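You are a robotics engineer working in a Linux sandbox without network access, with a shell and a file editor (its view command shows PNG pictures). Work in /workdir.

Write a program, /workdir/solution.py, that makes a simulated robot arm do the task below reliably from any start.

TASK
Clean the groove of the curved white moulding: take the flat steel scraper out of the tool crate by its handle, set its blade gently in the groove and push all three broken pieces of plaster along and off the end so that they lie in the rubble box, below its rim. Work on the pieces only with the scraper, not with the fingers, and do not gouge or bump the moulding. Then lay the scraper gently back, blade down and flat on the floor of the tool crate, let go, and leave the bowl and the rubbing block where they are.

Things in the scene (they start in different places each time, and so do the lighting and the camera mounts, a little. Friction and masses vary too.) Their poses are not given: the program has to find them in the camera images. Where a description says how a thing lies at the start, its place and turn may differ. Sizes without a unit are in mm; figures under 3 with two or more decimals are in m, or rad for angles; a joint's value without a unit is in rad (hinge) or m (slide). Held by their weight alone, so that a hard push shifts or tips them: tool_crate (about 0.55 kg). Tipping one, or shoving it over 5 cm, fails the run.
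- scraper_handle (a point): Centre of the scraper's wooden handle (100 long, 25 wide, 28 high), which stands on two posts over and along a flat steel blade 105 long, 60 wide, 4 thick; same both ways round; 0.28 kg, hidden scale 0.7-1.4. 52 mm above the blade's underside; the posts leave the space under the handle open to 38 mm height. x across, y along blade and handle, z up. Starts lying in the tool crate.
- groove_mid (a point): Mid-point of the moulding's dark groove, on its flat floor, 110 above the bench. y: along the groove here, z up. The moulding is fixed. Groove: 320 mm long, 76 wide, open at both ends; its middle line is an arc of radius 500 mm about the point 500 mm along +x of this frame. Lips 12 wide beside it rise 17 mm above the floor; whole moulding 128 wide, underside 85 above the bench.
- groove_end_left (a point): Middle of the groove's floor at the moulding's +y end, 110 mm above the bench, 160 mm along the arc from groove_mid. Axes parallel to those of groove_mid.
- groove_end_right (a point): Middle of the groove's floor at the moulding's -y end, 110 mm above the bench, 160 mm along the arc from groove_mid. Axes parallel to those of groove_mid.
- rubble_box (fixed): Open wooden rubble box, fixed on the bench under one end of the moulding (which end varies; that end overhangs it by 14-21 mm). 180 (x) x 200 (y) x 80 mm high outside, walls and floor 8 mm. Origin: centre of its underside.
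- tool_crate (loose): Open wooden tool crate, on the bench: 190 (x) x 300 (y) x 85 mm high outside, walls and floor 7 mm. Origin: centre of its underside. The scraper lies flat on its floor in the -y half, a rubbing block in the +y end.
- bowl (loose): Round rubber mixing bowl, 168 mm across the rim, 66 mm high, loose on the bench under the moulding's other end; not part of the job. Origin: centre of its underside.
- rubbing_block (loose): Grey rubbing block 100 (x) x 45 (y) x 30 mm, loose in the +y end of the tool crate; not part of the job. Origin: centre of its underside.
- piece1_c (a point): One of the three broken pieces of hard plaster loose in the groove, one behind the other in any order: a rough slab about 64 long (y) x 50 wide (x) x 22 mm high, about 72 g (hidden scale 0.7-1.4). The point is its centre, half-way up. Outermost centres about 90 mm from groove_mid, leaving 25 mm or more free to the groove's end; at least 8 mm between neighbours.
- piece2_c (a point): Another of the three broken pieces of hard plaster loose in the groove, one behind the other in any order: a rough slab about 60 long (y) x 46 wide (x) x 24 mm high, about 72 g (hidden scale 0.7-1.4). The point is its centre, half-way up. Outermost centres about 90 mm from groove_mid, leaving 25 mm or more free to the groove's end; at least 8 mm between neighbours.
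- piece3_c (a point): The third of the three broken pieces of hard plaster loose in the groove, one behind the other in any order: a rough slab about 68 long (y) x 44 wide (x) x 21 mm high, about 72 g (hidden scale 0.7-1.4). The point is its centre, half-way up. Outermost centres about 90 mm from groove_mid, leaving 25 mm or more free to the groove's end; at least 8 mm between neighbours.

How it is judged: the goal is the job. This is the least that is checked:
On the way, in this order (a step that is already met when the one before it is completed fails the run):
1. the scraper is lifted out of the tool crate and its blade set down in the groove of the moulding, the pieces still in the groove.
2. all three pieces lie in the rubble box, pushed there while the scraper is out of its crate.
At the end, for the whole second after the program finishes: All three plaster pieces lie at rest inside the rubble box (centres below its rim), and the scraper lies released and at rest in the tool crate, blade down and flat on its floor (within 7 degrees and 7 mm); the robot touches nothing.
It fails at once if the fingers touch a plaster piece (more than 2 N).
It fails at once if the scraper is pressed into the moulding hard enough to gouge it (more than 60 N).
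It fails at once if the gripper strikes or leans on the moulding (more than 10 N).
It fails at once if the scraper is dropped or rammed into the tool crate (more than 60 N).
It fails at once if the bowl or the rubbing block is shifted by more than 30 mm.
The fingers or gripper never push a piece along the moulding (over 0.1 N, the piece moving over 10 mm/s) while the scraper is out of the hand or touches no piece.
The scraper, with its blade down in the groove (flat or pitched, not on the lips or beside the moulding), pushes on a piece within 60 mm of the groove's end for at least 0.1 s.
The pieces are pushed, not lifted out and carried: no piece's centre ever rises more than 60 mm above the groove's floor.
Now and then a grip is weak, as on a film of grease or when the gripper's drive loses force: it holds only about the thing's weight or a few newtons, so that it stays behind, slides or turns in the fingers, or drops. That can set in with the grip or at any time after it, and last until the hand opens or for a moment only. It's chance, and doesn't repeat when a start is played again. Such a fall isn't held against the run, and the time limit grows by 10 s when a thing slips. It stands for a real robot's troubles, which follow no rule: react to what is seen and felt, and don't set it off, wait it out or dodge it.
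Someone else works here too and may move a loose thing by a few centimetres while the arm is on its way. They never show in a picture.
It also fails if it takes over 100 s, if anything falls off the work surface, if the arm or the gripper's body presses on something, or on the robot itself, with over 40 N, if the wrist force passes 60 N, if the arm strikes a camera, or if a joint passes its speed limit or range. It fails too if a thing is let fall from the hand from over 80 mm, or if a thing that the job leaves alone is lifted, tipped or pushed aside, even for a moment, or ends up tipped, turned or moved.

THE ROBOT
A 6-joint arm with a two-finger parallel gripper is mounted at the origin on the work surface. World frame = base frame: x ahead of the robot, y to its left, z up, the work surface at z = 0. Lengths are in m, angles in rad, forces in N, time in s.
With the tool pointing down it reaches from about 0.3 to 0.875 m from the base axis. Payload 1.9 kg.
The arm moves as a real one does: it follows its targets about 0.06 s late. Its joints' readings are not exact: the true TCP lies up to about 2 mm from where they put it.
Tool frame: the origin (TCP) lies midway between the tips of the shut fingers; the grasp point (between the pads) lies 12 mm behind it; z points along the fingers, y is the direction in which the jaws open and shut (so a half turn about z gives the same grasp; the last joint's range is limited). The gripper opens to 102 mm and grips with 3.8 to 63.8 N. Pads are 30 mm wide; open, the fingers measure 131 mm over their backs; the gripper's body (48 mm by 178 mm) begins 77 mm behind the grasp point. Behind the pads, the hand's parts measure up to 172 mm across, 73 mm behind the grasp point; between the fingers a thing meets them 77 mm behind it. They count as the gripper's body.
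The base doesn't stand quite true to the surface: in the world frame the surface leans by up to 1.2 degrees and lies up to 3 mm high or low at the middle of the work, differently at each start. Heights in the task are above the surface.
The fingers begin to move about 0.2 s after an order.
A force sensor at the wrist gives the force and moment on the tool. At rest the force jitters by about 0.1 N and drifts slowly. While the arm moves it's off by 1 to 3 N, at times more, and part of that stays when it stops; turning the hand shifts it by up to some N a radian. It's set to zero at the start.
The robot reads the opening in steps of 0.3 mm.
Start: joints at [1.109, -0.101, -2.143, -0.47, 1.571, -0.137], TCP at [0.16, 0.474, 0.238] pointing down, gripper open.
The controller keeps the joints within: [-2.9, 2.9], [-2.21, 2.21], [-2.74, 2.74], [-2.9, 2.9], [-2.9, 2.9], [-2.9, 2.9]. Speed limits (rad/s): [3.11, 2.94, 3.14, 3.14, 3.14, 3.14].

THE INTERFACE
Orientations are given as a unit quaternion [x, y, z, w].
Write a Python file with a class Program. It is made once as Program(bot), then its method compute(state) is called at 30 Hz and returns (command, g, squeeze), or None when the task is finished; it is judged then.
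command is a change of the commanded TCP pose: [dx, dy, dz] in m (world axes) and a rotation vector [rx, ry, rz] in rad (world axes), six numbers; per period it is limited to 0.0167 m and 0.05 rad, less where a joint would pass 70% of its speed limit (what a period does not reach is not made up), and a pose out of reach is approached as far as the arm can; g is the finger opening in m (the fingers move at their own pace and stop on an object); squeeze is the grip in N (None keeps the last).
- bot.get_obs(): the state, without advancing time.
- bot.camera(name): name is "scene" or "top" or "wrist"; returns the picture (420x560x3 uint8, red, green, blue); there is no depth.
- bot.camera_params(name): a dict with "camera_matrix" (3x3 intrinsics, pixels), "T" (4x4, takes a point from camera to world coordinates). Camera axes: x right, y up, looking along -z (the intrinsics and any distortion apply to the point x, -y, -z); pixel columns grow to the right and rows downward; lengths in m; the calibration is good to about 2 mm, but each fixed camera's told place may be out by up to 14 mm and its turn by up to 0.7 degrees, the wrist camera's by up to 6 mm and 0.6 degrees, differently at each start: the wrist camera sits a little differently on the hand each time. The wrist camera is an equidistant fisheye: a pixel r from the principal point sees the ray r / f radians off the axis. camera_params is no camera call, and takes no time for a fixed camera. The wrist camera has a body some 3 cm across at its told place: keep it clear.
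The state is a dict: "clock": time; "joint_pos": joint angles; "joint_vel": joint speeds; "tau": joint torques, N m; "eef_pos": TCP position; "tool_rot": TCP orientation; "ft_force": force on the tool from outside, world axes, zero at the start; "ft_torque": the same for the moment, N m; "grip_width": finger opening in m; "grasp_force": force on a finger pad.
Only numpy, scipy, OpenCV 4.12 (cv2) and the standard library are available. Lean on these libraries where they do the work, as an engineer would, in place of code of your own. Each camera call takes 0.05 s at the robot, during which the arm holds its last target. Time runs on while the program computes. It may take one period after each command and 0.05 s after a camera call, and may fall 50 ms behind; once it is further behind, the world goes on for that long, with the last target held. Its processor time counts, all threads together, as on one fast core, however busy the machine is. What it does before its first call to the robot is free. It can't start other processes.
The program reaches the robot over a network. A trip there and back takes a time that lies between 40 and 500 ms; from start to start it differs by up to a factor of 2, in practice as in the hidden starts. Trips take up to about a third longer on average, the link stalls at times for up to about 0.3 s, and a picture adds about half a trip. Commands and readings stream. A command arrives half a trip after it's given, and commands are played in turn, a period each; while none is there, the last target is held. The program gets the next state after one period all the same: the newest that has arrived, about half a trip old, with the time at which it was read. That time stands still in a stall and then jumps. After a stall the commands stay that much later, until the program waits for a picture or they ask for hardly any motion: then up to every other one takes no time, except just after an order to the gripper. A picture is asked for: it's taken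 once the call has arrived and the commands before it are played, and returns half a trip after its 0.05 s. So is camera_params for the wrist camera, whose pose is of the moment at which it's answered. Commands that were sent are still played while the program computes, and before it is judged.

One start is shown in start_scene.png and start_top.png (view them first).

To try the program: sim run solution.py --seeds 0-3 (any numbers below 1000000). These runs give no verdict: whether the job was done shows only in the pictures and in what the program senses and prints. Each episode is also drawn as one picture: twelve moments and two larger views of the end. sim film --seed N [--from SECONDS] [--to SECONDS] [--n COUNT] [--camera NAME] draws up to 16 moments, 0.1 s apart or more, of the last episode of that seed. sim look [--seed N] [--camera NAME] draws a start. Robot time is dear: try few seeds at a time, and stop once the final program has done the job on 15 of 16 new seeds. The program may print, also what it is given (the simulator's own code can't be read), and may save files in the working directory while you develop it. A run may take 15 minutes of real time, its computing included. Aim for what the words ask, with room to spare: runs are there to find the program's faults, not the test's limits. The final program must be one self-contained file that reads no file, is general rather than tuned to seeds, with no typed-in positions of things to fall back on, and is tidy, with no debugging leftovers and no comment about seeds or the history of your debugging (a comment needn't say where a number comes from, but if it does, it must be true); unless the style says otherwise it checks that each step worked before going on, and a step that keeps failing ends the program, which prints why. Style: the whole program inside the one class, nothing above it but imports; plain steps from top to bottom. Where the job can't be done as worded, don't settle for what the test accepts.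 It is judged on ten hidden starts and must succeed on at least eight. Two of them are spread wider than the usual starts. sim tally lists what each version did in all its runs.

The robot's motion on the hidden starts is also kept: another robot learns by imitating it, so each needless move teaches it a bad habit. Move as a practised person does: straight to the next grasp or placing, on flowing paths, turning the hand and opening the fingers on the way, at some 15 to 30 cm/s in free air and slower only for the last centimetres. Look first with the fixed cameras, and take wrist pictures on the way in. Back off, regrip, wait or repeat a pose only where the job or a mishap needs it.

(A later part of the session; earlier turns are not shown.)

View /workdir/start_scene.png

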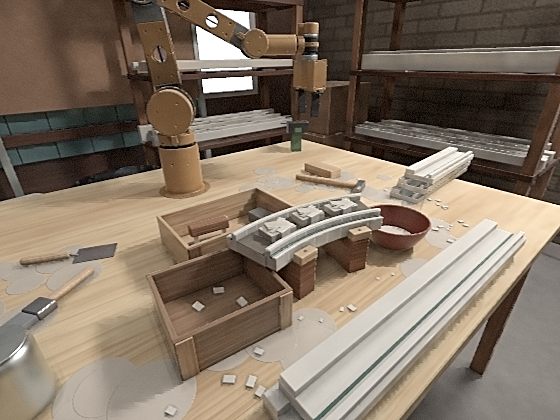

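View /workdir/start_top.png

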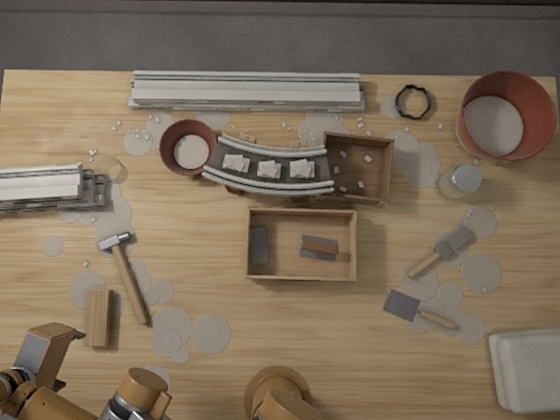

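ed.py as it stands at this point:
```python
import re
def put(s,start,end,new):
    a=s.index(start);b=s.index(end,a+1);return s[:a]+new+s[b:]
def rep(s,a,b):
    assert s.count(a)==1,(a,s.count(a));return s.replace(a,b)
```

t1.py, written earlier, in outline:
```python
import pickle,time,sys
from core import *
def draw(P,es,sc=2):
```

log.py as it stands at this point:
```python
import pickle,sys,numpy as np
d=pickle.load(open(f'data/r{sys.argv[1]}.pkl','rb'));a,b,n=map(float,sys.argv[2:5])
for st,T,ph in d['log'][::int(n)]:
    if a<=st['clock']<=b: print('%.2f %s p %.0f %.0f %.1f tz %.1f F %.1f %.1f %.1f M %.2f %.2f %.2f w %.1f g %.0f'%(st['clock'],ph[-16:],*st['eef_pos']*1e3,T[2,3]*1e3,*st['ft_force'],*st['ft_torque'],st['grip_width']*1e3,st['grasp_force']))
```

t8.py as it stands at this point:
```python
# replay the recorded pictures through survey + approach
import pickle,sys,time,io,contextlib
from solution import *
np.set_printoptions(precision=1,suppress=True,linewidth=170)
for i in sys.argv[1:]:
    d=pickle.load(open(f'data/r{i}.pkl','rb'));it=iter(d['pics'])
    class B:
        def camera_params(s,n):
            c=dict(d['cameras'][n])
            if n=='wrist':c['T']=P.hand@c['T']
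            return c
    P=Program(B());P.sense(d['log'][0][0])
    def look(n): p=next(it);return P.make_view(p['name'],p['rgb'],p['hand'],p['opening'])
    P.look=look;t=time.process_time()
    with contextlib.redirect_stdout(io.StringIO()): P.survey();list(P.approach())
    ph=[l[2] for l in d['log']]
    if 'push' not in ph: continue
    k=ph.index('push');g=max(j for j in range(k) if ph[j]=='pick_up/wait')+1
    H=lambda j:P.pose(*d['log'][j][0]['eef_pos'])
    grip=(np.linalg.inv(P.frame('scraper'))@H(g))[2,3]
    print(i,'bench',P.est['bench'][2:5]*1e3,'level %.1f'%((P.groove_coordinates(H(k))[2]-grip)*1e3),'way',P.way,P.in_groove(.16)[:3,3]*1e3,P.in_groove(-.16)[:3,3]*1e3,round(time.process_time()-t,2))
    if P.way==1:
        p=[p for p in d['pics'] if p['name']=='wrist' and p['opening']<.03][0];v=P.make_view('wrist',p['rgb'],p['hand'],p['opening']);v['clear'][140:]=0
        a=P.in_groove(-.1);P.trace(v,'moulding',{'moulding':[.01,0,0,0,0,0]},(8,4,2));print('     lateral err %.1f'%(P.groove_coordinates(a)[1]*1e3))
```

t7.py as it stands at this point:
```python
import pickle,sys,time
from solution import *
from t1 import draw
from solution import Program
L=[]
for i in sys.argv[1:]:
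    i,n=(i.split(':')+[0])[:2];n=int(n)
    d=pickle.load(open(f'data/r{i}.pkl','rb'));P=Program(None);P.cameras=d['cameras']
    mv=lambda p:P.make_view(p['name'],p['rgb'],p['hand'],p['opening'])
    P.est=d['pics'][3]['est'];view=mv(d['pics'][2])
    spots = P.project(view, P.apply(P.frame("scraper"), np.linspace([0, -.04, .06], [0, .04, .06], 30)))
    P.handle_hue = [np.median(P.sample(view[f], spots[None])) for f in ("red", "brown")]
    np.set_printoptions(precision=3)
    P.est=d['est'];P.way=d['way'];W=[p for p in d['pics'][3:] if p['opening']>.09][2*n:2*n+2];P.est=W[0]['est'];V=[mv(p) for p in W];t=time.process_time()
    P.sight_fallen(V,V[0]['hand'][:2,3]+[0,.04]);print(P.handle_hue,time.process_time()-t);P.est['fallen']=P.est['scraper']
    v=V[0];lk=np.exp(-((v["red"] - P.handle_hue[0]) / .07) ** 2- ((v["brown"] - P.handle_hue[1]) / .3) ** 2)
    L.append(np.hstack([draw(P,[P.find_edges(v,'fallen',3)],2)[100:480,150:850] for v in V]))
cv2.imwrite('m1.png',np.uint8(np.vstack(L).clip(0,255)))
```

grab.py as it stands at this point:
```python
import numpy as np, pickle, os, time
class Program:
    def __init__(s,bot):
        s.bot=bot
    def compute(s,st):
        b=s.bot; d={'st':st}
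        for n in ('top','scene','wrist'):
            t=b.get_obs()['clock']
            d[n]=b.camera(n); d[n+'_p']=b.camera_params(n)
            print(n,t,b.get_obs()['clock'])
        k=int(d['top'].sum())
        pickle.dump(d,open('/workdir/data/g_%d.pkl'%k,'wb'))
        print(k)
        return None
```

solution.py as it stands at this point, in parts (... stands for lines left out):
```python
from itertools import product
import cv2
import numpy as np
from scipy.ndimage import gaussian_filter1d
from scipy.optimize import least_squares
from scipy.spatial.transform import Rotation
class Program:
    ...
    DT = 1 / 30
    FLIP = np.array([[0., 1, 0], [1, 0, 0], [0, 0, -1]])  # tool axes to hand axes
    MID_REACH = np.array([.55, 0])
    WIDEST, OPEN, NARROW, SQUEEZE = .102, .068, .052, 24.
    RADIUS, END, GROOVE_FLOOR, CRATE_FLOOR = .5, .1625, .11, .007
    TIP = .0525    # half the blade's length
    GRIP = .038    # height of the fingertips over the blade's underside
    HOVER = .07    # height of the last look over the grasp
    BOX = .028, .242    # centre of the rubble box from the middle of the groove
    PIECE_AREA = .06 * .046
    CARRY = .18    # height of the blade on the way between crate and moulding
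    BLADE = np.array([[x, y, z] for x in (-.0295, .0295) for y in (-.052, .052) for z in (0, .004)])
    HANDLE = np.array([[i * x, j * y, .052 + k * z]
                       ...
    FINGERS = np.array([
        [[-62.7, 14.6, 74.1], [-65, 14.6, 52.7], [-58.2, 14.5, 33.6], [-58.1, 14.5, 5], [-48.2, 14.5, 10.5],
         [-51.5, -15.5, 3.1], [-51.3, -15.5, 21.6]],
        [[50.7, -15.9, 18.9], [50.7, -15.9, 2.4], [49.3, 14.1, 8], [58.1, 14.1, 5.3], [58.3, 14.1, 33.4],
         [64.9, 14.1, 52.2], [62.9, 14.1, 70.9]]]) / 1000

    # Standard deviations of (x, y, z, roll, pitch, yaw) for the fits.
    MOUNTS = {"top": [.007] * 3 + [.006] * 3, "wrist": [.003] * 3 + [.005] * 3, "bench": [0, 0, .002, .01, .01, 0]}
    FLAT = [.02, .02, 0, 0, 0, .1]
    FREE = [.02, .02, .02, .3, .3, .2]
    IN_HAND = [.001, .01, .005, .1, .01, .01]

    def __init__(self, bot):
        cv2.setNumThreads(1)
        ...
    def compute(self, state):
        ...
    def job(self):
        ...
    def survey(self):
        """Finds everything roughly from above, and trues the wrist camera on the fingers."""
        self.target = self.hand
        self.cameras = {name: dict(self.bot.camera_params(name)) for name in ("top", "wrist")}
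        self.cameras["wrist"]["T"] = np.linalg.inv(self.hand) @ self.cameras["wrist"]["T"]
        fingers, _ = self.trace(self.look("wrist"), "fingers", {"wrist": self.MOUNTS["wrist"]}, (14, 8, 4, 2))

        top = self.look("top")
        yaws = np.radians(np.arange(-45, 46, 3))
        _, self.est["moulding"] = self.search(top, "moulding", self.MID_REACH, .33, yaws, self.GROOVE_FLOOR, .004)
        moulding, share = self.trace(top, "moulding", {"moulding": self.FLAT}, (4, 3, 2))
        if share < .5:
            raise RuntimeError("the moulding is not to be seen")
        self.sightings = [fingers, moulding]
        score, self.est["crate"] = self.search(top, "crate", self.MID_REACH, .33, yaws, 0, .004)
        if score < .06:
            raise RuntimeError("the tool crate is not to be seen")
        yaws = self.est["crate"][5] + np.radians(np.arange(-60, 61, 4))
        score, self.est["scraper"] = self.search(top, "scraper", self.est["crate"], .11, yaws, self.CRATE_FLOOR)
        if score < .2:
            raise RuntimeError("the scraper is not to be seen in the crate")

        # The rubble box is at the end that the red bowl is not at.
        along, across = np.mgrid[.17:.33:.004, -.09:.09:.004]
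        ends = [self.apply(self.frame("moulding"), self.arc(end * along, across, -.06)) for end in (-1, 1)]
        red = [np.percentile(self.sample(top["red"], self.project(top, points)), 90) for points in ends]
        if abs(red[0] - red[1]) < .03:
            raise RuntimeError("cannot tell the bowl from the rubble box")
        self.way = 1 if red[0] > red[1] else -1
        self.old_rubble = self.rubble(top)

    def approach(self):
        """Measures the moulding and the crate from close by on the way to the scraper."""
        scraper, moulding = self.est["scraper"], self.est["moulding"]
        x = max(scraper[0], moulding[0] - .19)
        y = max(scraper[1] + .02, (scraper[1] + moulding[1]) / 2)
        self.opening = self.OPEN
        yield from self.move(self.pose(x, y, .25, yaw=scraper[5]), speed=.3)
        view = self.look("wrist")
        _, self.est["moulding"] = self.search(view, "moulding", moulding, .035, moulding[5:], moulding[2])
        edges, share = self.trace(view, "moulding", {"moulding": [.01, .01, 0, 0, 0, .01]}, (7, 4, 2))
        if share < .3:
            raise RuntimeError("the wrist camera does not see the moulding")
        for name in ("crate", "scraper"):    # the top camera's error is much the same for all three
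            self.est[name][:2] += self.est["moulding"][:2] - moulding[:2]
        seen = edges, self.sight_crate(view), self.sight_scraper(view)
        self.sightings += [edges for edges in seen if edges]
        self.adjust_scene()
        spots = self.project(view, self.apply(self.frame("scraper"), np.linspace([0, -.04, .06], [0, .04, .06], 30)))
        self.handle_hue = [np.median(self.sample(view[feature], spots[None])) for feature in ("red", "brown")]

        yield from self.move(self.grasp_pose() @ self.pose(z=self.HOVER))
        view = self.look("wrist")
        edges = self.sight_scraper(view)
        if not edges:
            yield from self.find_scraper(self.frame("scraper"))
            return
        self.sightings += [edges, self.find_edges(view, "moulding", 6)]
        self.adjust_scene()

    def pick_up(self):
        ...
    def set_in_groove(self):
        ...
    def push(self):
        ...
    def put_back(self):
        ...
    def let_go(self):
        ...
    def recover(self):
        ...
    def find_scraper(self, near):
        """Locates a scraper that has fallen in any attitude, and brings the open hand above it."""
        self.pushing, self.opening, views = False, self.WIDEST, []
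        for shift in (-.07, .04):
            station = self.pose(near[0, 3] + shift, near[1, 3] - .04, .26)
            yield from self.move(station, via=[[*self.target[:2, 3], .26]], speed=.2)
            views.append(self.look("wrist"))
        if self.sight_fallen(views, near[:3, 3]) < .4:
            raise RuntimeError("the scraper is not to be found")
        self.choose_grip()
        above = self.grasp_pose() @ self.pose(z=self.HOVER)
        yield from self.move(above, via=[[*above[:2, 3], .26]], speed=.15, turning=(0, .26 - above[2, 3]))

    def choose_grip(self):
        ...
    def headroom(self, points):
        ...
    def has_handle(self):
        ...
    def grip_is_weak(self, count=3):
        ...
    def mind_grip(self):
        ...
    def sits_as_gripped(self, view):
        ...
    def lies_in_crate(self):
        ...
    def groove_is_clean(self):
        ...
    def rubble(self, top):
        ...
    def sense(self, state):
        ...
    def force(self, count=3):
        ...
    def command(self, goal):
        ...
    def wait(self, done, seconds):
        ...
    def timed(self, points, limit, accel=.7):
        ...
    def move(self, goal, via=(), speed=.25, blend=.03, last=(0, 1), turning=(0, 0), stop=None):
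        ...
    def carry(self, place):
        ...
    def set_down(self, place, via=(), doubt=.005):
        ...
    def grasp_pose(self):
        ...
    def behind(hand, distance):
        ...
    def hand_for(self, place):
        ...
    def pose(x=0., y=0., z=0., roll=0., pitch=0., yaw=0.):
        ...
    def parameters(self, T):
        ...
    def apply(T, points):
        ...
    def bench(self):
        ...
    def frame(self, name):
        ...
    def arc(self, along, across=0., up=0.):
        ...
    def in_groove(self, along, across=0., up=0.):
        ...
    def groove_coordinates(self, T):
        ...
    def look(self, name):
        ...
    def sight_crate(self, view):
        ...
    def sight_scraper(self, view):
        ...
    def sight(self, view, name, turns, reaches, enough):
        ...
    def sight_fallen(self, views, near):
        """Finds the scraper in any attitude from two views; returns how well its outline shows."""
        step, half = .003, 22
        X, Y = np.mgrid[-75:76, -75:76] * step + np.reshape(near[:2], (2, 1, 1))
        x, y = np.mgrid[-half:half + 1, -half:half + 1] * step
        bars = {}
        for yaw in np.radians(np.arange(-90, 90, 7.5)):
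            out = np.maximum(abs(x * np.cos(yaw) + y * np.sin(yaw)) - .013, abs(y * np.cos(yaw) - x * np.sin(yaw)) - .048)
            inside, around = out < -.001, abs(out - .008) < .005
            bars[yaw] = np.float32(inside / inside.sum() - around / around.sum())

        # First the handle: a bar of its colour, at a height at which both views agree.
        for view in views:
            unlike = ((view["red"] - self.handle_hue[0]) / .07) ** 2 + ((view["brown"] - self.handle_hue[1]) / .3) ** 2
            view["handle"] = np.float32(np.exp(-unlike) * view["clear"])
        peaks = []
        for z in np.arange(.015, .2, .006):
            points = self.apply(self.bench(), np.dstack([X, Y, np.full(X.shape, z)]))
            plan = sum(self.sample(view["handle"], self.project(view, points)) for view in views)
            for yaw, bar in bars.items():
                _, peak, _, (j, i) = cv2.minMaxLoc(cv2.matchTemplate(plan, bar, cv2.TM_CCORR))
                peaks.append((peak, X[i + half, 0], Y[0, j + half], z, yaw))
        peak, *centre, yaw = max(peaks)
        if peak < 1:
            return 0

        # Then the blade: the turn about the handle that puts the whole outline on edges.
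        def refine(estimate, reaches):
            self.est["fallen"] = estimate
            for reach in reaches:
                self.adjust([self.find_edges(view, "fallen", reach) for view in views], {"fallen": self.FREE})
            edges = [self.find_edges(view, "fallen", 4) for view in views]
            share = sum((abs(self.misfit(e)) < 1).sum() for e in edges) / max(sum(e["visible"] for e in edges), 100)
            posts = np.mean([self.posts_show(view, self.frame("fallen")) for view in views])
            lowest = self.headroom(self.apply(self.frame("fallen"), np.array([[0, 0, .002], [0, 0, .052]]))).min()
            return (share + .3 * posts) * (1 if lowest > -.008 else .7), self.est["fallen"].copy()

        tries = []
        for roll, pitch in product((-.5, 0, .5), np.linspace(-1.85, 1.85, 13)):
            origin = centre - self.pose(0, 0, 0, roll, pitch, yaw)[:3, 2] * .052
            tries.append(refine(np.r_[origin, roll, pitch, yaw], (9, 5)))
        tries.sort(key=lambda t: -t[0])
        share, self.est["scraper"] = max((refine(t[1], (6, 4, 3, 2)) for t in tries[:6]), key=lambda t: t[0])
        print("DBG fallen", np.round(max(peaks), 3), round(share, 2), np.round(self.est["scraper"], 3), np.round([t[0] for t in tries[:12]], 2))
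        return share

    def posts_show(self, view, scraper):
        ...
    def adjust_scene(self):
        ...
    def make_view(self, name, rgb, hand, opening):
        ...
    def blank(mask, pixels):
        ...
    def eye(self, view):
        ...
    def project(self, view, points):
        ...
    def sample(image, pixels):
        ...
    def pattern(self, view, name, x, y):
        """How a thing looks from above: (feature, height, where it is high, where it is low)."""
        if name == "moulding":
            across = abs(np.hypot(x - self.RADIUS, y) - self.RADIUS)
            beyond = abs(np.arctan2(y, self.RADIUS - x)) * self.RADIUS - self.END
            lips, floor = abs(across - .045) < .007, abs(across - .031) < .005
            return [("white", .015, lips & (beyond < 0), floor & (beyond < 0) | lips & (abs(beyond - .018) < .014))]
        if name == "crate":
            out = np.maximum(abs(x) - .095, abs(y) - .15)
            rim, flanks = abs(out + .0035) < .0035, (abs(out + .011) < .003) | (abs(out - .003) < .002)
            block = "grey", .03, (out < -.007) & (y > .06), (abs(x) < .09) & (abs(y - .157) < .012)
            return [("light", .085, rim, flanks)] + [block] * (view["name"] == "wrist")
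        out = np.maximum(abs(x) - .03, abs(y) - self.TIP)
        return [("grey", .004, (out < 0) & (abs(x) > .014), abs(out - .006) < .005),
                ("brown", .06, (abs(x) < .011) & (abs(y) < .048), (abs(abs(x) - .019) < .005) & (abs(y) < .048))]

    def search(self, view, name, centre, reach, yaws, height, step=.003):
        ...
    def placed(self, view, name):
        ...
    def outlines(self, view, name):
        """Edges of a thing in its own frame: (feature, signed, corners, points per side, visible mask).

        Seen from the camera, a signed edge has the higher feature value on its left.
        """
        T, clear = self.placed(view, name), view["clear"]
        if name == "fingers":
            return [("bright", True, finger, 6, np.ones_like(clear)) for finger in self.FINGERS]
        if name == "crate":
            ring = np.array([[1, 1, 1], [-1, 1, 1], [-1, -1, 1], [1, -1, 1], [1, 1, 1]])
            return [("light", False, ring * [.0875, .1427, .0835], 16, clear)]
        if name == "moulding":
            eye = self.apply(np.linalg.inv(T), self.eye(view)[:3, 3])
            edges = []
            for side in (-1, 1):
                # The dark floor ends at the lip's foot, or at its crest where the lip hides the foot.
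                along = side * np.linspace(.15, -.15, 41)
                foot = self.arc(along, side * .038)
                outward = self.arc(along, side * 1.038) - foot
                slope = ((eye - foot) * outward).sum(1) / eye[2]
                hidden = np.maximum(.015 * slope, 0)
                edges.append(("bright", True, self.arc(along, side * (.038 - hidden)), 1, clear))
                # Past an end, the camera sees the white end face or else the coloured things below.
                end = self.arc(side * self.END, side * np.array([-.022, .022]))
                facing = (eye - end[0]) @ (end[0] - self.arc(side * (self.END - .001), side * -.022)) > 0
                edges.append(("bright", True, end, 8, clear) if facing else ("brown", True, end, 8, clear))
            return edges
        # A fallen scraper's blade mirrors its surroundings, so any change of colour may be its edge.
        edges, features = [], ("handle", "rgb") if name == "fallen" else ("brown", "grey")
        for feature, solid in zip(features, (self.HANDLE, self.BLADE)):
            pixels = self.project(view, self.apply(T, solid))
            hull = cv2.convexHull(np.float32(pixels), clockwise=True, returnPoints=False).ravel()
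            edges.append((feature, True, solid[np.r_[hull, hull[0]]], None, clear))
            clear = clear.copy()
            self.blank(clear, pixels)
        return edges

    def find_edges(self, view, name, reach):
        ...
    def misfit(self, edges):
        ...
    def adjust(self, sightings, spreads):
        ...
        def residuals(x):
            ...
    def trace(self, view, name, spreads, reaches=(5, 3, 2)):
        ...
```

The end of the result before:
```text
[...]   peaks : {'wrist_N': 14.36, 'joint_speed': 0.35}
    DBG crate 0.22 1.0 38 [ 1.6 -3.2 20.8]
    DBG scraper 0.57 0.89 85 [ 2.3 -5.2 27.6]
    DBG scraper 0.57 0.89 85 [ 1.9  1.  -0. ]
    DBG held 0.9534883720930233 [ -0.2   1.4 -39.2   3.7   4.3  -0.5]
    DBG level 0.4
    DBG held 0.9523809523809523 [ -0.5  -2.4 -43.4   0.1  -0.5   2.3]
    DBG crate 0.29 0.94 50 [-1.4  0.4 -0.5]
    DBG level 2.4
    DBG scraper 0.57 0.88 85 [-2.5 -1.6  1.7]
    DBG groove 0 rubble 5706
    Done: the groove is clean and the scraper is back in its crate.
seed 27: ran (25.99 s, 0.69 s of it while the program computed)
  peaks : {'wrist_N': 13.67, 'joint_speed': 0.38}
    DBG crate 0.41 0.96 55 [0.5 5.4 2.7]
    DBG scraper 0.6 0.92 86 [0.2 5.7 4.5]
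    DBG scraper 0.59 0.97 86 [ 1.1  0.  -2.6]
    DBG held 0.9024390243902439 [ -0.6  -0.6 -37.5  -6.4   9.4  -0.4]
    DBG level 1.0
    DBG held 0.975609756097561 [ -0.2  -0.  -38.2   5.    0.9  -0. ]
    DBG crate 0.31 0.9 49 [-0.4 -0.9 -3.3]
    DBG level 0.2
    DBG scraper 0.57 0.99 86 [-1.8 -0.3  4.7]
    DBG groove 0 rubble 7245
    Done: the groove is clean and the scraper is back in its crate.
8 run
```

```bash
cd /workdir; sed -i "s/for n in ('top','scene','wrist')/for n in ('top','scene')/" grab.py; sim run grab.py --seeds 20-27 | awk '/^seed [0-9]+:/{s=$2+0} /^ +[0-9]+$/{print "mv data/g_"$1".pkl data/s"s".pkl"}' | sh
export OMP_NUM_THREADS=1; S="4 5 6 7 8 9 11 20 21 22 23 24 25 26 27"
f(){ python3 t8.py $S > o.txt; echo "$1 level: $(grep -o 'level [-0-9.]*' o.txt | cut -c7- | xargs) | lat: $(grep -o 'err .*' o.txt | cut -c5- | xargs)"; }
f base
python3 - <<'E'
from ed import *
s=open('solution.py').read()
s=rep(s,'MOUNTS = {"top": [.007] * 3 + [.006] * 3, "wrist"','MOUNTS = {"top": [.007] * 3 + [.005] * 3, "scene": [.007] * 3 + [.005] * 3,\n              "wrist"')
s=rep(s,'for name in ("top", "wrist")}','for name in ("top", "scene", "wrist")}')
s=rep(s,'''        self.sightings = [fingers, moulding]
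''','''        self.sightings = [fingers, moulding]
        # The low scene camera shows best how the groove leans.
        profile, share = self.trace(self.look("scene"), "moulding", {"scene": self.MOUNTS["scene"]}, (12, 6, 3, 2))
        print("DBG scene", round(share, 2))
        if share > .5:
            self.sightings.append(profile)

''')
s=rep(s,'''        if name == "moulding":
            eye =''','''        if name == "moulding" and view["name"] == "scene":
            along = np.linspace(-.15, .15, 61)
            return [("grey", True, line, 1, clear) for line in (self.arc(along, .064, -.025), self.arc(-along, -.046, .0165))]
        if name == "moulding":
            eye =''')
open('solution.py','w').write(s)
t=open('t8.py').read()
t=t.replace("it=iter(d['pics'])","sc=pickle.load(open(f'data/s{i}.pkl','rb'));d['cameras']['scene']=sc['scene_p'];it=iter(d['pics'][:2]+[dict(d['pics'][1],name='scene',rgb=sc['scene'])]+d['pics'][2:])")
t=t.replace("for i in sys","from t1 import draw\nL=[]\nfor i in sys").replace("    ph=[l","    e=P.sightings[2];L.append(draw(P,[e],3)[500:900,560:1260]);print('share',e['view']['name'],(abs(P.misfit(e))<1).mean().round(2))\n    ph=[l")
t+="cv2.imwrite('m1.png',np.uint8(np.vstack([np.hstack(L[i:i+3]) for i in (0,3,9)]).clip(0,255)))\n"
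open('t8.py','w').write(t)
E
f scene; grep -v lateral o.txt | cut -c1-60 | paste - -; python3 log.py 15 0 60 1 | awk '$11>22||$11<-22||$9>22||$9<-22' | head
```

View /workdir/m1.png

```text
base level: 2.8 -2.5 -4.2 1.7 -1.3 -0.5 1.1 -2.9 1.6 -2.2 0.3 4.4 -6.1 0.2 1.0 | lat: 2.6 -1.2 2.2 0.3 1.1 2.8 3.4 -1.9
scene level: 2.4 -1.9 -3.4 1.6 -2.2 -0.8 -0.3 -1.0 1.0 -1.8 2.3 3.7 -3.8 0.4 0.6 | lat: 2.0 -0.8 2.4 -0.1 0.8 0.8 2.3 -1.6
share scene 0.87	4 bench [ 4.  -6.5  6.9] level 2.4 way 1 [649.9 208.5 112. ]
share scene 0.9	5 bench [ 1.9  6.6 -0.5] level -1.9 way 1 [668.5 146.5 113. 
share scene 0.86	6 bench [ 3.7 -0.3  1.7] level -3.4 way 1 [660.6  32.4 113.5
share scene 0.83	7 bench [  4.4   6.2 -10. ] level 1.6 way -1 [670.3 159.5 11
share scene 0.81	8 bench [ 3.4 -3.4 -2. ] level -2.2 way 1 [646.5 165.3 113. 
share scene 0.84	9 bench [ 2.9 -1.7  2.8] level -0.8 way 1 [665.1 100.  112.4
share scene 0.84	11 bench [  0.8  -4.4 -14.7] level -0.3 way 1 [652.5  41.4 1
share scene 0.76	20 bench [  4.1  -5.2 -12.3] level -1.0 way -1 [657.9 203.9 
share scene 0.85	21 bench [ 3.5 -0.5  9.5] level 1.0 way 1 [651.1  75.7 112.5
share scene 0.85	22 bench [ 1.3 -1.7  2.3] level -1.8 way -1 [648.6 183.8 110
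share scene 0.82	23 bench [  4.9  -5.4 -12.6] level 2.3 way -1 [689.6 150.2 1
share scene 0.94	24 bench [ 3.1  5.4 -8.7] level 3.7 way -1 [661.  201.8 115.
share scene 0.81	25 bench [ 2.  -1.5 -0.8] level -3.8 way -1 [650.5 102.2 111
share scene 0.84	26 bench [ 2.  -5.9  0.4] level 0.4 way 1 [646.1 165.4 111. 
share scene 0.82	27 bench [  3.6   8.2 -14.8] level 0.6 way -1 [651.1 252.7 1
0.00 approach/move p 159 473 237.7 tz 237.7 F 0.0 0.0 0.0 M 0.00 0.00 -0.00 w 102.1 g 0
0.93 approach/move p 159 473 237.7 tz 237.7 F 0.0 0.2 -0.0 M -0.00 0.00 0.00 w 102.1 g 0
0.97 approach/move p 159 473 237.7 tz 237.7 F 0.0 -0.0 -0.1 M 0.00 -0.00 -0.00 w 102.1 g 0
1.00 approach/move p 159 473 237.7 tz 237.7 F 0.0 -0.1 0.0 M 0.00 -0.00 -0.00 w 102.1 g 0
1.03 approach/move p 159 473 237.7 tz 237.8 F -0.1 -0.0 -0.0 M 0.00 0.00 -0.00 w 102.1 g 0
1.07 approach/move p 159 473 237.7 tz 237.8 F 0.1 -0.1 -0.1 M -0.00 -0.01 -0.01 w 102.1 g 0
1.09 approach/move p 159 473 237.7 tz 237.9 F -0.1 -0.0 0.1 M 0.00 0.00 -0.01 w 102.1 g 0
1.13 approach/move p 159 473 237.7 tz 237.9 F 0.1 -0.1 -0.0 M -0.01 -0.01 -0.00 w 102.1 g 0
1.17 approach/move p 159 473 237.7 tz 238.0 F -0.1 0.0 -0.1 M -0.00 0.00 0.01 w 102.1 g 0
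1.20 approach/move p 159 473 237.7 tz 238.1 F 0.1 0.1 -0.1 M 0.01 0.00 0.00 w 102.1 g 0
Traceback (most recent call last):
  File "/workdir/log.py", line 4, in <module>
    if a<=st['clock']<=b: print('%.2f %s p %.0f %.0f %.1f tz %.1f F %.1f %.1f %.1f M %.2f %.2f %.2f w %.1f g %.0f'%(st['clock'],ph[-16:],*st['eef_pos']*1e3,T[2,3]*1e3,*st['ft_force'],*st['ft_torque'],st['grip_width']*1e3,st['grasp_force']))
                          ~~~~~^^^^^^^^^^^^^^^^^^^^^^^^^^^^^^^^^^^^^^^^^^^^^^^^^^^^^^^^^^^^^^^^^^^^^^^^^^^^^^^^^^^^^^^^^^^^^^^^^^^^^^^^^^^^^^^^^^^^^^^^^^^^^^^^^^^^^^^^^^^^^^^^^^^^^^^^^^^^^^^^^^^^^^^^^^^^^^^^^^^^^^^^^^^^^^^^^^^^^^^^^^^^^^^^^
BrokenPipeError: [Errno 32] Broken pipe
```

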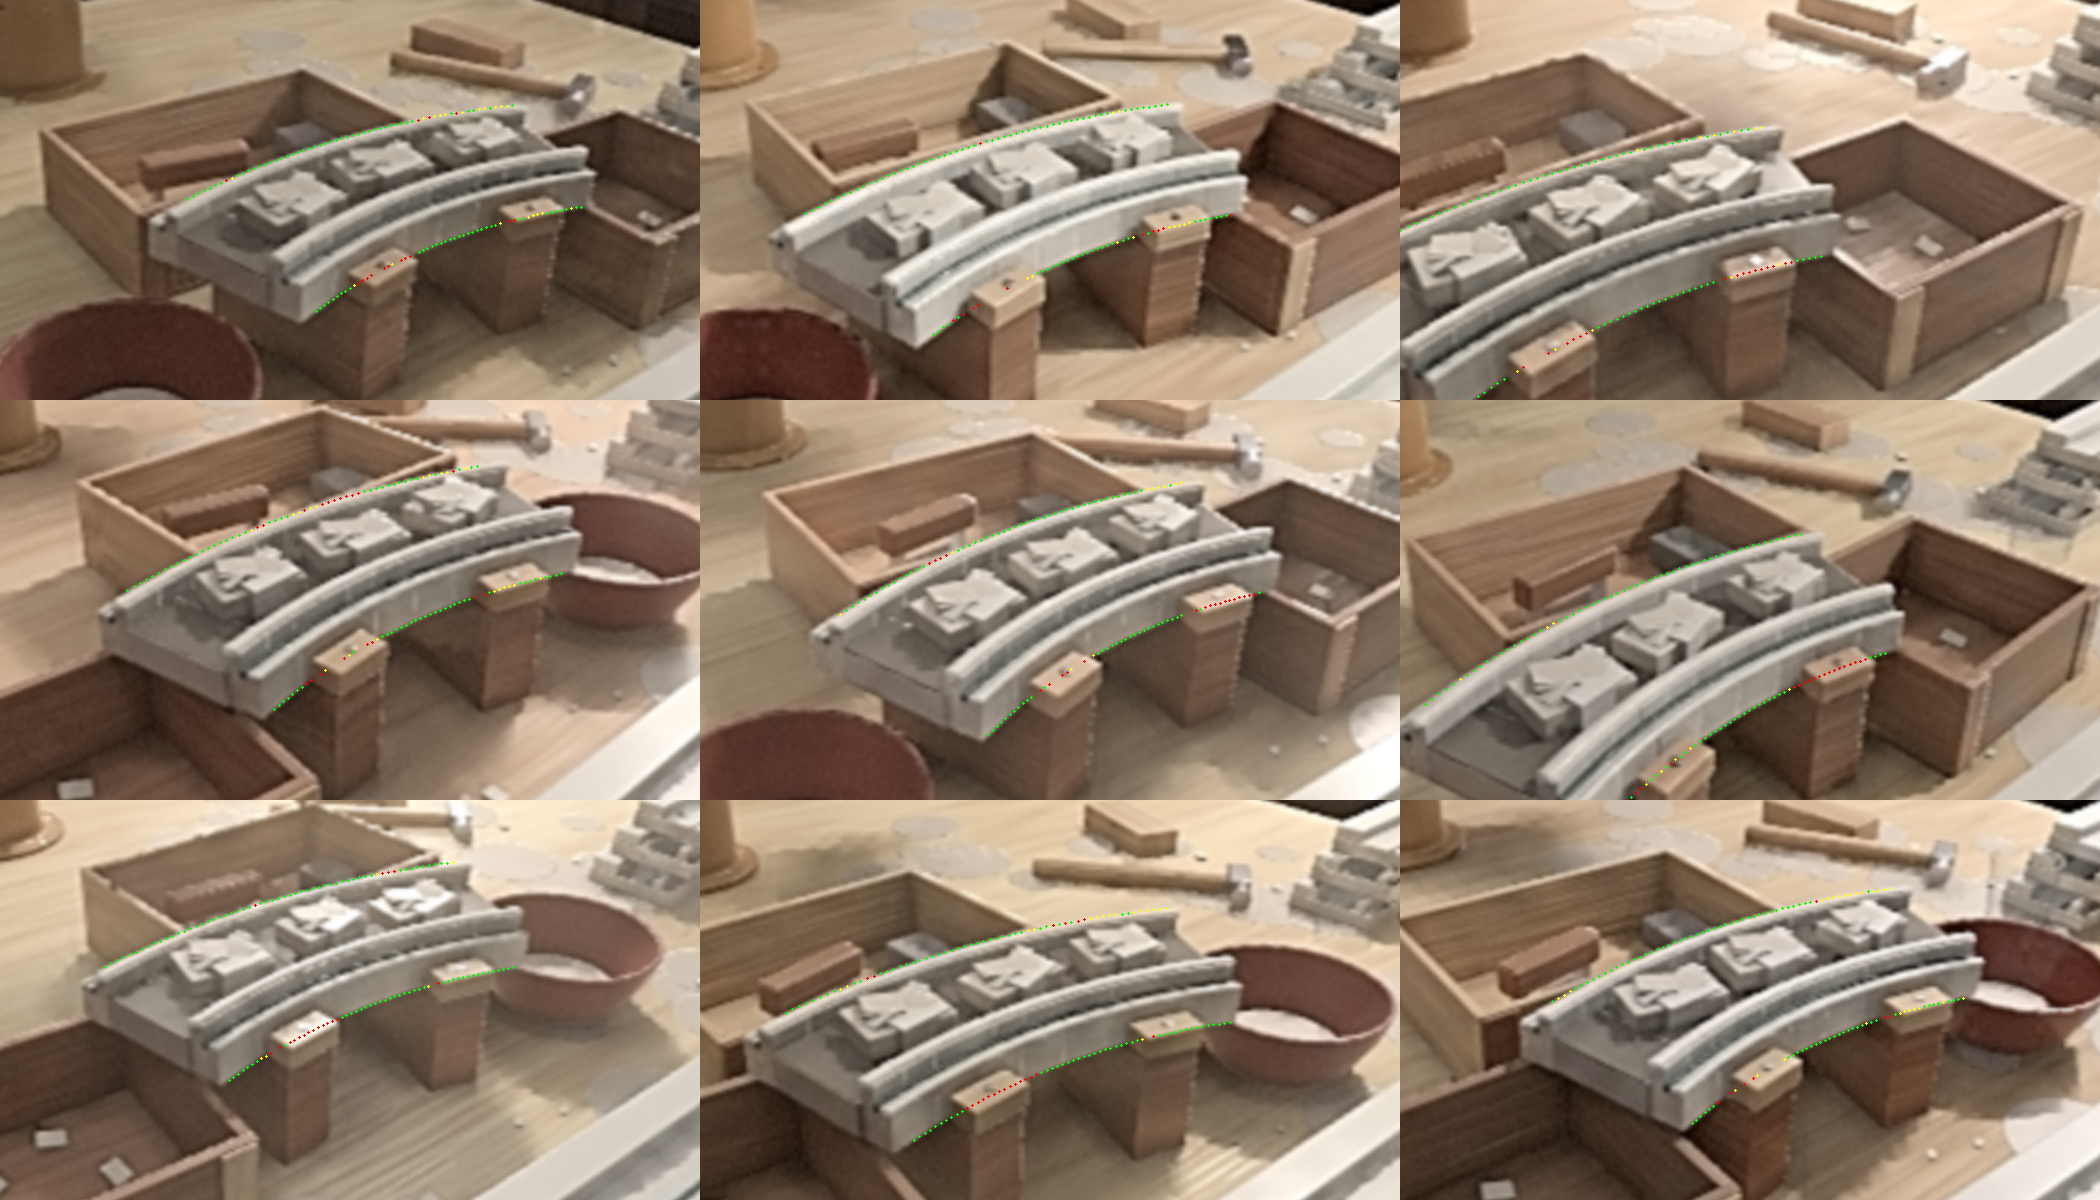

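```bash
cd /workdir; python3 - <<'E'
from ed import *
s=open('solution.py').read()
s=put(s,'            along = np.linspace(-.15, .15, 61)','        if name == "moulding":\n            eye','''            # Its silhouette: the underside's near edges and the far lip's crest.
            along, across = np.linspace(-.15, .15, 81), np.linspace(-.055, .055, 25)
            lines = self.arc(-self.END, across, -.025), self.arc(along, .064, -.025), self.arc(-along, -.046, .0165)
            return [("grey", True, line, 1, clear) for line in lines]
''')
s=put(s,'        x = max(scraper[0]','        view = self.look("wrist")','''        # The camera sees 0.15 m ahead at the groove's height, which has to take in the left end.
        end, yaw = self.in_groove(self.END)[:3, 3], scraper[5] / 2
        x = max(scraper[0], moulding[0] - .18)
        y = max(scraper[1] + .05, end[1] - (.15 + (end[0] - x) * np.sin(yaw)) / np.cos(yaw))
        self.opening = self.OPEN
        yield from self.move(self.pose(x, y, .25, yaw=yaw), speed=.3)
''')
a=s.index('        spots = self.project');b=s.index('\n        yield from self.move(self.grasp_pose()');hue=s[a:b];s=s[:a]+s[b:]
s=rep(s,'''            yield from self.find_scraper(self.frame("scraper"))
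            return
        self.sightings += [edges, self.find_edges(view, "moulding", 6)]
        self.adjust_scene()
''','''            raise RuntimeError("the wrist camera does not see the scraper in the crate")
        self.sightings += [edges, self.find_edges(view, "moulding", 6)]
        self.adjust_scene()
'''+hue)
s=rep(s,'''        yield from self.move(self.grasp_pose() @ self.pose(z=self.HOVER))
        view = self.look("wrist")
        edges = self.sight_scraper(view)
        if not edges:
''','''        for height in (self.HOVER, 2 * self.HOVER):
            yield from self.move(self.grasp_pose() @ self.pose(z=height))
            view = self.look("wrist")
            edges = self.sight_scraper(view)
            if edges:
                break
        else:
''')
s=rep(s,'0, 0, 0, .01]}, (7, 4, 2))','0, 0, 0, .015]}, (10, 6, 2))\n        print("DBG end", (abs(np.arctan2(edges["points"][:,1], .5-edges["points"][:,0]))>.31).sum(), round(share,2))')
open('solution.py','w').write(s)
t=open('t8.py').read()
t=t.replace("    ph=[l","    e=P.sightings[3];m=abs(np.arctan2(e['points'][:,1],.5-e['points'][:,0]))>.31;print('end',P.misfit(e)[m][::3],P.project(e['view'],P.in_groove(.1625)[:3,3]))\n    ph=[l")
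open('t8.py','w').write(t)
E
export OMP_NUM_THREADS=1; S="4 5 6 7 8 9 11 20 21 22 23 24 25 26 27"
f(){ python3 t8.py $S > o.txt; echo "$1 level: $(grep -o 'level [-0-9.]*' o.txt | cut -c7- | xargs) | lat: $(grep -o 'err .*' o.txt | cut -c5- | xargs)"; }
f scene;  grep -v lateral o.txt | cut -c1-64 | paste - - -
python3 - <<'E'
import pickle,numpy as np
e=pickle.load(open(f'data/r15.pkl','rb'))
l=max(e['log'],key=lambda l:np.linalg.norm(l[0]['ft_force']));t=l[0]['clock']
import os;os.system(f'python3 log.py 15 {t-1} {t+.5} 3')
E
```

```text
scene level: 1.8 -1.6 -3.5 2.1 -2.9 -1.2 -1.3 -0.8 1.0 -1.1 2.3 4.3 -3.3 -0.0 0.9 | lat: 1.6 -0.6 2.4 -0.3 0.4 -0.3 1.7 -1.9
share scene 0.88	end [-0.9  2.6] [441.5   1.8]	4 bench [  4.2 -10.4   6.4] level 1.8 way 1 [647.9 199.8 111.5] 
share scene 0.87	end [1.3 0.3] [459.1  41.3]	5 bench [ 1.9  7.6 -0.2] level -1.6 way 1 [668.3 146.3 113.1] [ 
share scene 0.82	end [1.4 0.2] [476.5  65.1]	6 bench [ 3.7 -1.2  2. ] level -3.5 way 1 [660.8  32.5 113.4] [ 
share scene 0.87	end [2.4 1.6 0.8] [461.6  69.2]	7 bench [ 4.5  4.8 -8.9] level 2.1 way -1 [670.5 159.3 116.3] [ 
share scene 0.83	end [ 1.1  0.3 -0.5] [470.8 105.9]	8 bench [ 3.5 -7.2 -1.7] level -2.9 way 1 [647.2 165.9 112.5] [ 
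share scene 0.83	end [ 2.1  1.3 -0.1] [455.3 130.9]	9 bench [ 2.9 -3.4  3. ] level -1.2 way 1 [665.4 100.3 112.2] [ 
share scene 0.77	end [-0.2 -4.2] [468.1 247. ]	11 bench [  0.9  -8.4 -13.1] level -1.3 way 1 [653.1  41.7 111.9
share scene 0.6	end [-0.6  1.2  0.1] [446.9  44.8]	20 bench [  4.1  -4.4 -10.9] level -0.8 way -1 [658.2 204.5 114.
share scene 0.86	end [-0.6 -3.3] [447. 233.]	21 bench [ 3.4 -1.3 10.8] level 1.0 way 1 [651.3  75.3 112.2] [ 
share scene 0.88	end [ 1.   0.1 -0.2] [476.2  96.9]	22 bench [ 1.5 -5.   3.2] level -1.1 way -1 [649.2 184.  110.2] 
share scene 0.87	end [-6.3] [513.   85.6]	23 bench [  4.7  -4.  -11.2] level 2.3 way -1 [688.5 146.5 115.7
share scene 0.91	end [2. 2.] [486.8  74.3]	24 bench [ 3.1  3.1 -8.8] level 4.3 way -1 [661.5 202.9 114.7] [
share scene 0.83	end [ 0.8  0.2 -0.8] [487.4 103.3]	25 bench [ 2.1 -6.  -2.2] level -3.3 way -1 [650.8 102.6 111.7] 
share scene 0.73	end [ 0.1  0.6  2.6 -0.2  0.8] [468.5  11.6]	26 bench [ 2.1 -9.6 -0.7] level -0.0 way 1 [646.6 166.2 110.6] [
share scene 0.86	end [-0.8 -0.2  0.2] [406.8 -25.5]	27 bench [  3.7   7.2 -14.7] level 0.9 way -1 [651.3 252.9 117. 
27.18 pick_up/move p 691 76 154.8 tz 133.8 F -0.6 0.2 1.2 M -0.01 0.08 -0.00 w 51.9 g 0
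27.27 pick_up/move p 692 76 145.2 tz 126.9 F -0.4 0.7 0.5 M -0.01 0.07 0.00 w 51.9 g 0
27.38 pick_up/move p 693 76 139.8 tz 121.6 F -0.0 -0.1 0.8 M -0.01 0.05 0.00 w 51.9 g 0
27.48 pick_up/move p 694 76 134.3 tz 120.2 F -0.9 0.2 -0.1 M -0.01 0.06 -0.00 w 51.9 g 0
27.57 pick_up/wait p 694 76 127.0 tz 120.1 F -0.4 0.6 -1.3 M -0.01 0.06 -0.00 w 51.9 g 0
27.68 pick_up/wait p 694 76 120.8 tz 120.1 F -0.5 -0.0 -0.5 M -0.02 0.07 0.01 w 51.9 g 0
27.77 pick_up/wait p 694 76 119.6 tz 120.1 F 0.1 0.1 0.7 M -0.01 0.05 -0.00 w 51.9 g 0
27.88 pick_up/wait p 694 77 120.2 tz 120.1 F -0.1 -0.3 0.3 M -0.02 0.06 0.01 w 51.9 g 0
27.98 pick_up/wait p 694 77 120.8 tz 120.1 F -0.3 0.0 0.4 M -0.01 0.06 0.00 w 51.6 g 0
28.07 pick_up/wait p 694 77 120.7 tz 120.1 F -15.0 5.4 3.0 M 1.49 3.59 0.47 w 33.6 g 10
28.18 _back/carry/move p 693 78 120.7 tz 120.7 F -28.6 0.1 14.7 M 0.43 6.04 0.66 w 29.4 g 29
28.27 _back/carry/move p 693 78 120.7 tz 124.6 F -26.9 0.2 14.6 M 0.44 5.76 0.63 w 29.4 g 29
28.38 _back/carry/move p 693 78 120.6 tz 134.6 F -27.1 0.3 14.8 M 0.44 5.75 0.62 w 29.4 g 29
28.48 _back/carry/move p 693 78 120.8 tz 149.0 F -18.1 0.9 7.3 M 0.52 3.95 0.44 w 29.4 g 28
28.57 _back/carry/move p 692 78 123.5 tz 164.0 F 0.1 0.0 -3.8 M -0.13 -0.00 0.01 w 29.1 g 23
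```

```bash
cd /workdir; python3 - <<'E'
from ed import *
s=open('solution.py').read()
s=rep(s,'edges.append(("bright", True, end, 8, clear) if facing else ("brown", True, end, 8, clear))','edges.append(("bright" if facing else "rgb", True, end, 12, clear))')
s=put(s,'                facing = ','                edges.append(("bright" if','''                facing = (eye - end[0]) @ np.cross(end[1] - end[0], [0, 0, -1]) > .1 * .044 * eye[2]
''')
s=rep(s,'or else the coloured things below','or else whatever lies below')
s=rep(s,'''        y = max(scraper[1] + .05, end[1] - (.15 + (end[0] - x) * np.sin(yaw)) / np.cos(yaw))
''','''        y = np.clip(scraper[1] + .05, end[1] - (.15 + (end[0] - x) * np.sin(yaw)) / np.cos(yaw), end[1] - .06)
''')
s=put(s,'        for shift in (-.07, .04):','        self.choose_grip()','''        for shift in (-.06, .04, .03):
            station = self.pose(near[0, 3] + shift, near[1, 3] - .04, .26)
            yield from self.move(station, via=[[*self.target[:2, 3], .26]], speed=.2)
            views.append(self.look("wrist"))
            if len(views) > 1:
                if self.sight_fallen(views, near[:3, 3]) < .45:
                    raise RuntimeError("the fallen scraper is not to be found")
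                near = self.frame("scraper") @ self.pose(z=.052)
''')
s=rep(s,'if peak < 1:','if peak < .5 * len(views):')
s=s.replace('from two views','from several views').replace('both views agree','the views agree')
open('solution.py','w').write(s)
t=open('t8.py').read()
t=t.replace("L.append(draw(P,[e],3)[500:900,560:1260])","L.append(draw(P,[P.sightings[3]],2)[:500,760:])").replace("L[i:i+3]) for i in (0,3,9)","L[i:i+5]) for i in (0,5,10)")
open('t8.py','w').write(t)
E
export OMP_NUM_THREADS=1; S="4 5 6 7 8 9 11 20 21 22 23 24 25 26 27"
f(){ python3 t8.py $S > o.txt; echo "$1 level: $(grep -o 'level [-0-9.]*' o.txt | cut -c7- | xargs) | lat: $(grep -o 'err .*' o.txt | cut -c5- | xargs)"; }
f scene;  grep -v lateral o.txt | cut -c1-64 | paste - - -
```

View /workdir/m1.png

```text
scene level: 3.6 -1.5 -3.5 1.6 -0.8 -1.7 -2.1 -0.9 1.2 -1.0 2.2 4.5 -3.2 -0.1 0.8 | lat: 2.5 -0.6 2.4 0.7 1.0 0.5 3.5 -1.9
share scene 0.88	end [ 0.7 -0.9  0.1  1.7] [442.  -7.]	4 bench [ 3.5 -2.5 10.3] level 3.6 way 1 [650.9 210.6 111.9] [ 6
share scene 0.87	end [ 1.4  0.6  0.3 -0.2] [459.2  41.4]	5 bench [1.8 7.6 0.1] level -1.5 way 1 [668.4 146.2 112.9] [ 651
share scene 0.83	end [1.3 0. ] [476.4  65. ]	6 bench [ 3.7 -1.1  1.6] level -3.5 way 1 [660.5  32.5 113.5] [ 
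share scene 0.87	end [-3.1 -0.7] [462.5  64. ]	7 bench [ 4.3  7.6 -9.4] level 1.6 way -1 [672.2 164.8 116.7] [ 
share scene 0.75	end [ 0.5 -1.4 -1.9] [469.7 107.2]	8 bench [ 3.3  2.4 -1.1] level -0.8 way 1 [645.1 163.6 113.8] [ 
share scene 0.85	end [ 1.6 -0.2 -0.5] [455.  131.2]	9 bench [ 3.  -4.4  1.7] level -1.7 way 1 [665.   99.9 112.3] [ 
share scene 0.75	end [-1.4 -0.4 -3.6  0.7] [467.8 246.9]	11 bench [  1.  -10.5 -13.9] level -2.1 way 1 [652.4  41.7 112. 
share scene 0.6	end [-0.9  0.5 -0.9] [447.   42.2]	20 bench [  4.   -3.5 -11. ] level -0.9 way -1 [658.8 207.1 114.
share scene 0.85	end [-4.5 -2.9 -5.4] [446.5 233. ]	21 bench [3.5 0.2 9.8] level 1.2 way 1 [650.4  75.1 112.5] [ 639
share scene 0.87	end [ 0.9 -0.1 -0.4] [476.3  97.1]	22 bench [ 1.5 -5.1  3.4] level -1.0 way -1 [649.3 183.9 110.2] 
share scene 0.86	end [-7.9] [512.9  85.7]	23 bench [  4.8  -4.2 -11.6] level 2.2 way -1 [688.3 146.2 115.8
share scene 0.92	end [2.4 1.7 0.4 1.5] [486.4  75.2]	24 bench [ 3.1  2.5 -8.6] level 4.5 way -1 [661.4 201.8 114.6] [
share scene 0.84	end [ 0.6  0.3 -0.  -0.6] [487.3 103.4]	25 bench [ 2.1 -6.1 -1.8] level -3.2 way -1 [650.7 102.4 111.7] 
share scene 0.74	end [-0.1  0.1  0.8  0.6 -0.1  1.1] [468.6  11.3]	26 bench [  2.1 -10.   -0.8] level -0.1 way 1 [646.8 166.5 110.5
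share scene 0.86	end [-0.7 -0.5  0.2  0.2] [406.8 -25.4]	27 bench [  3.7   7.4 -14.9] level 0.8 way -1 [651.3 252.8 117.1
```

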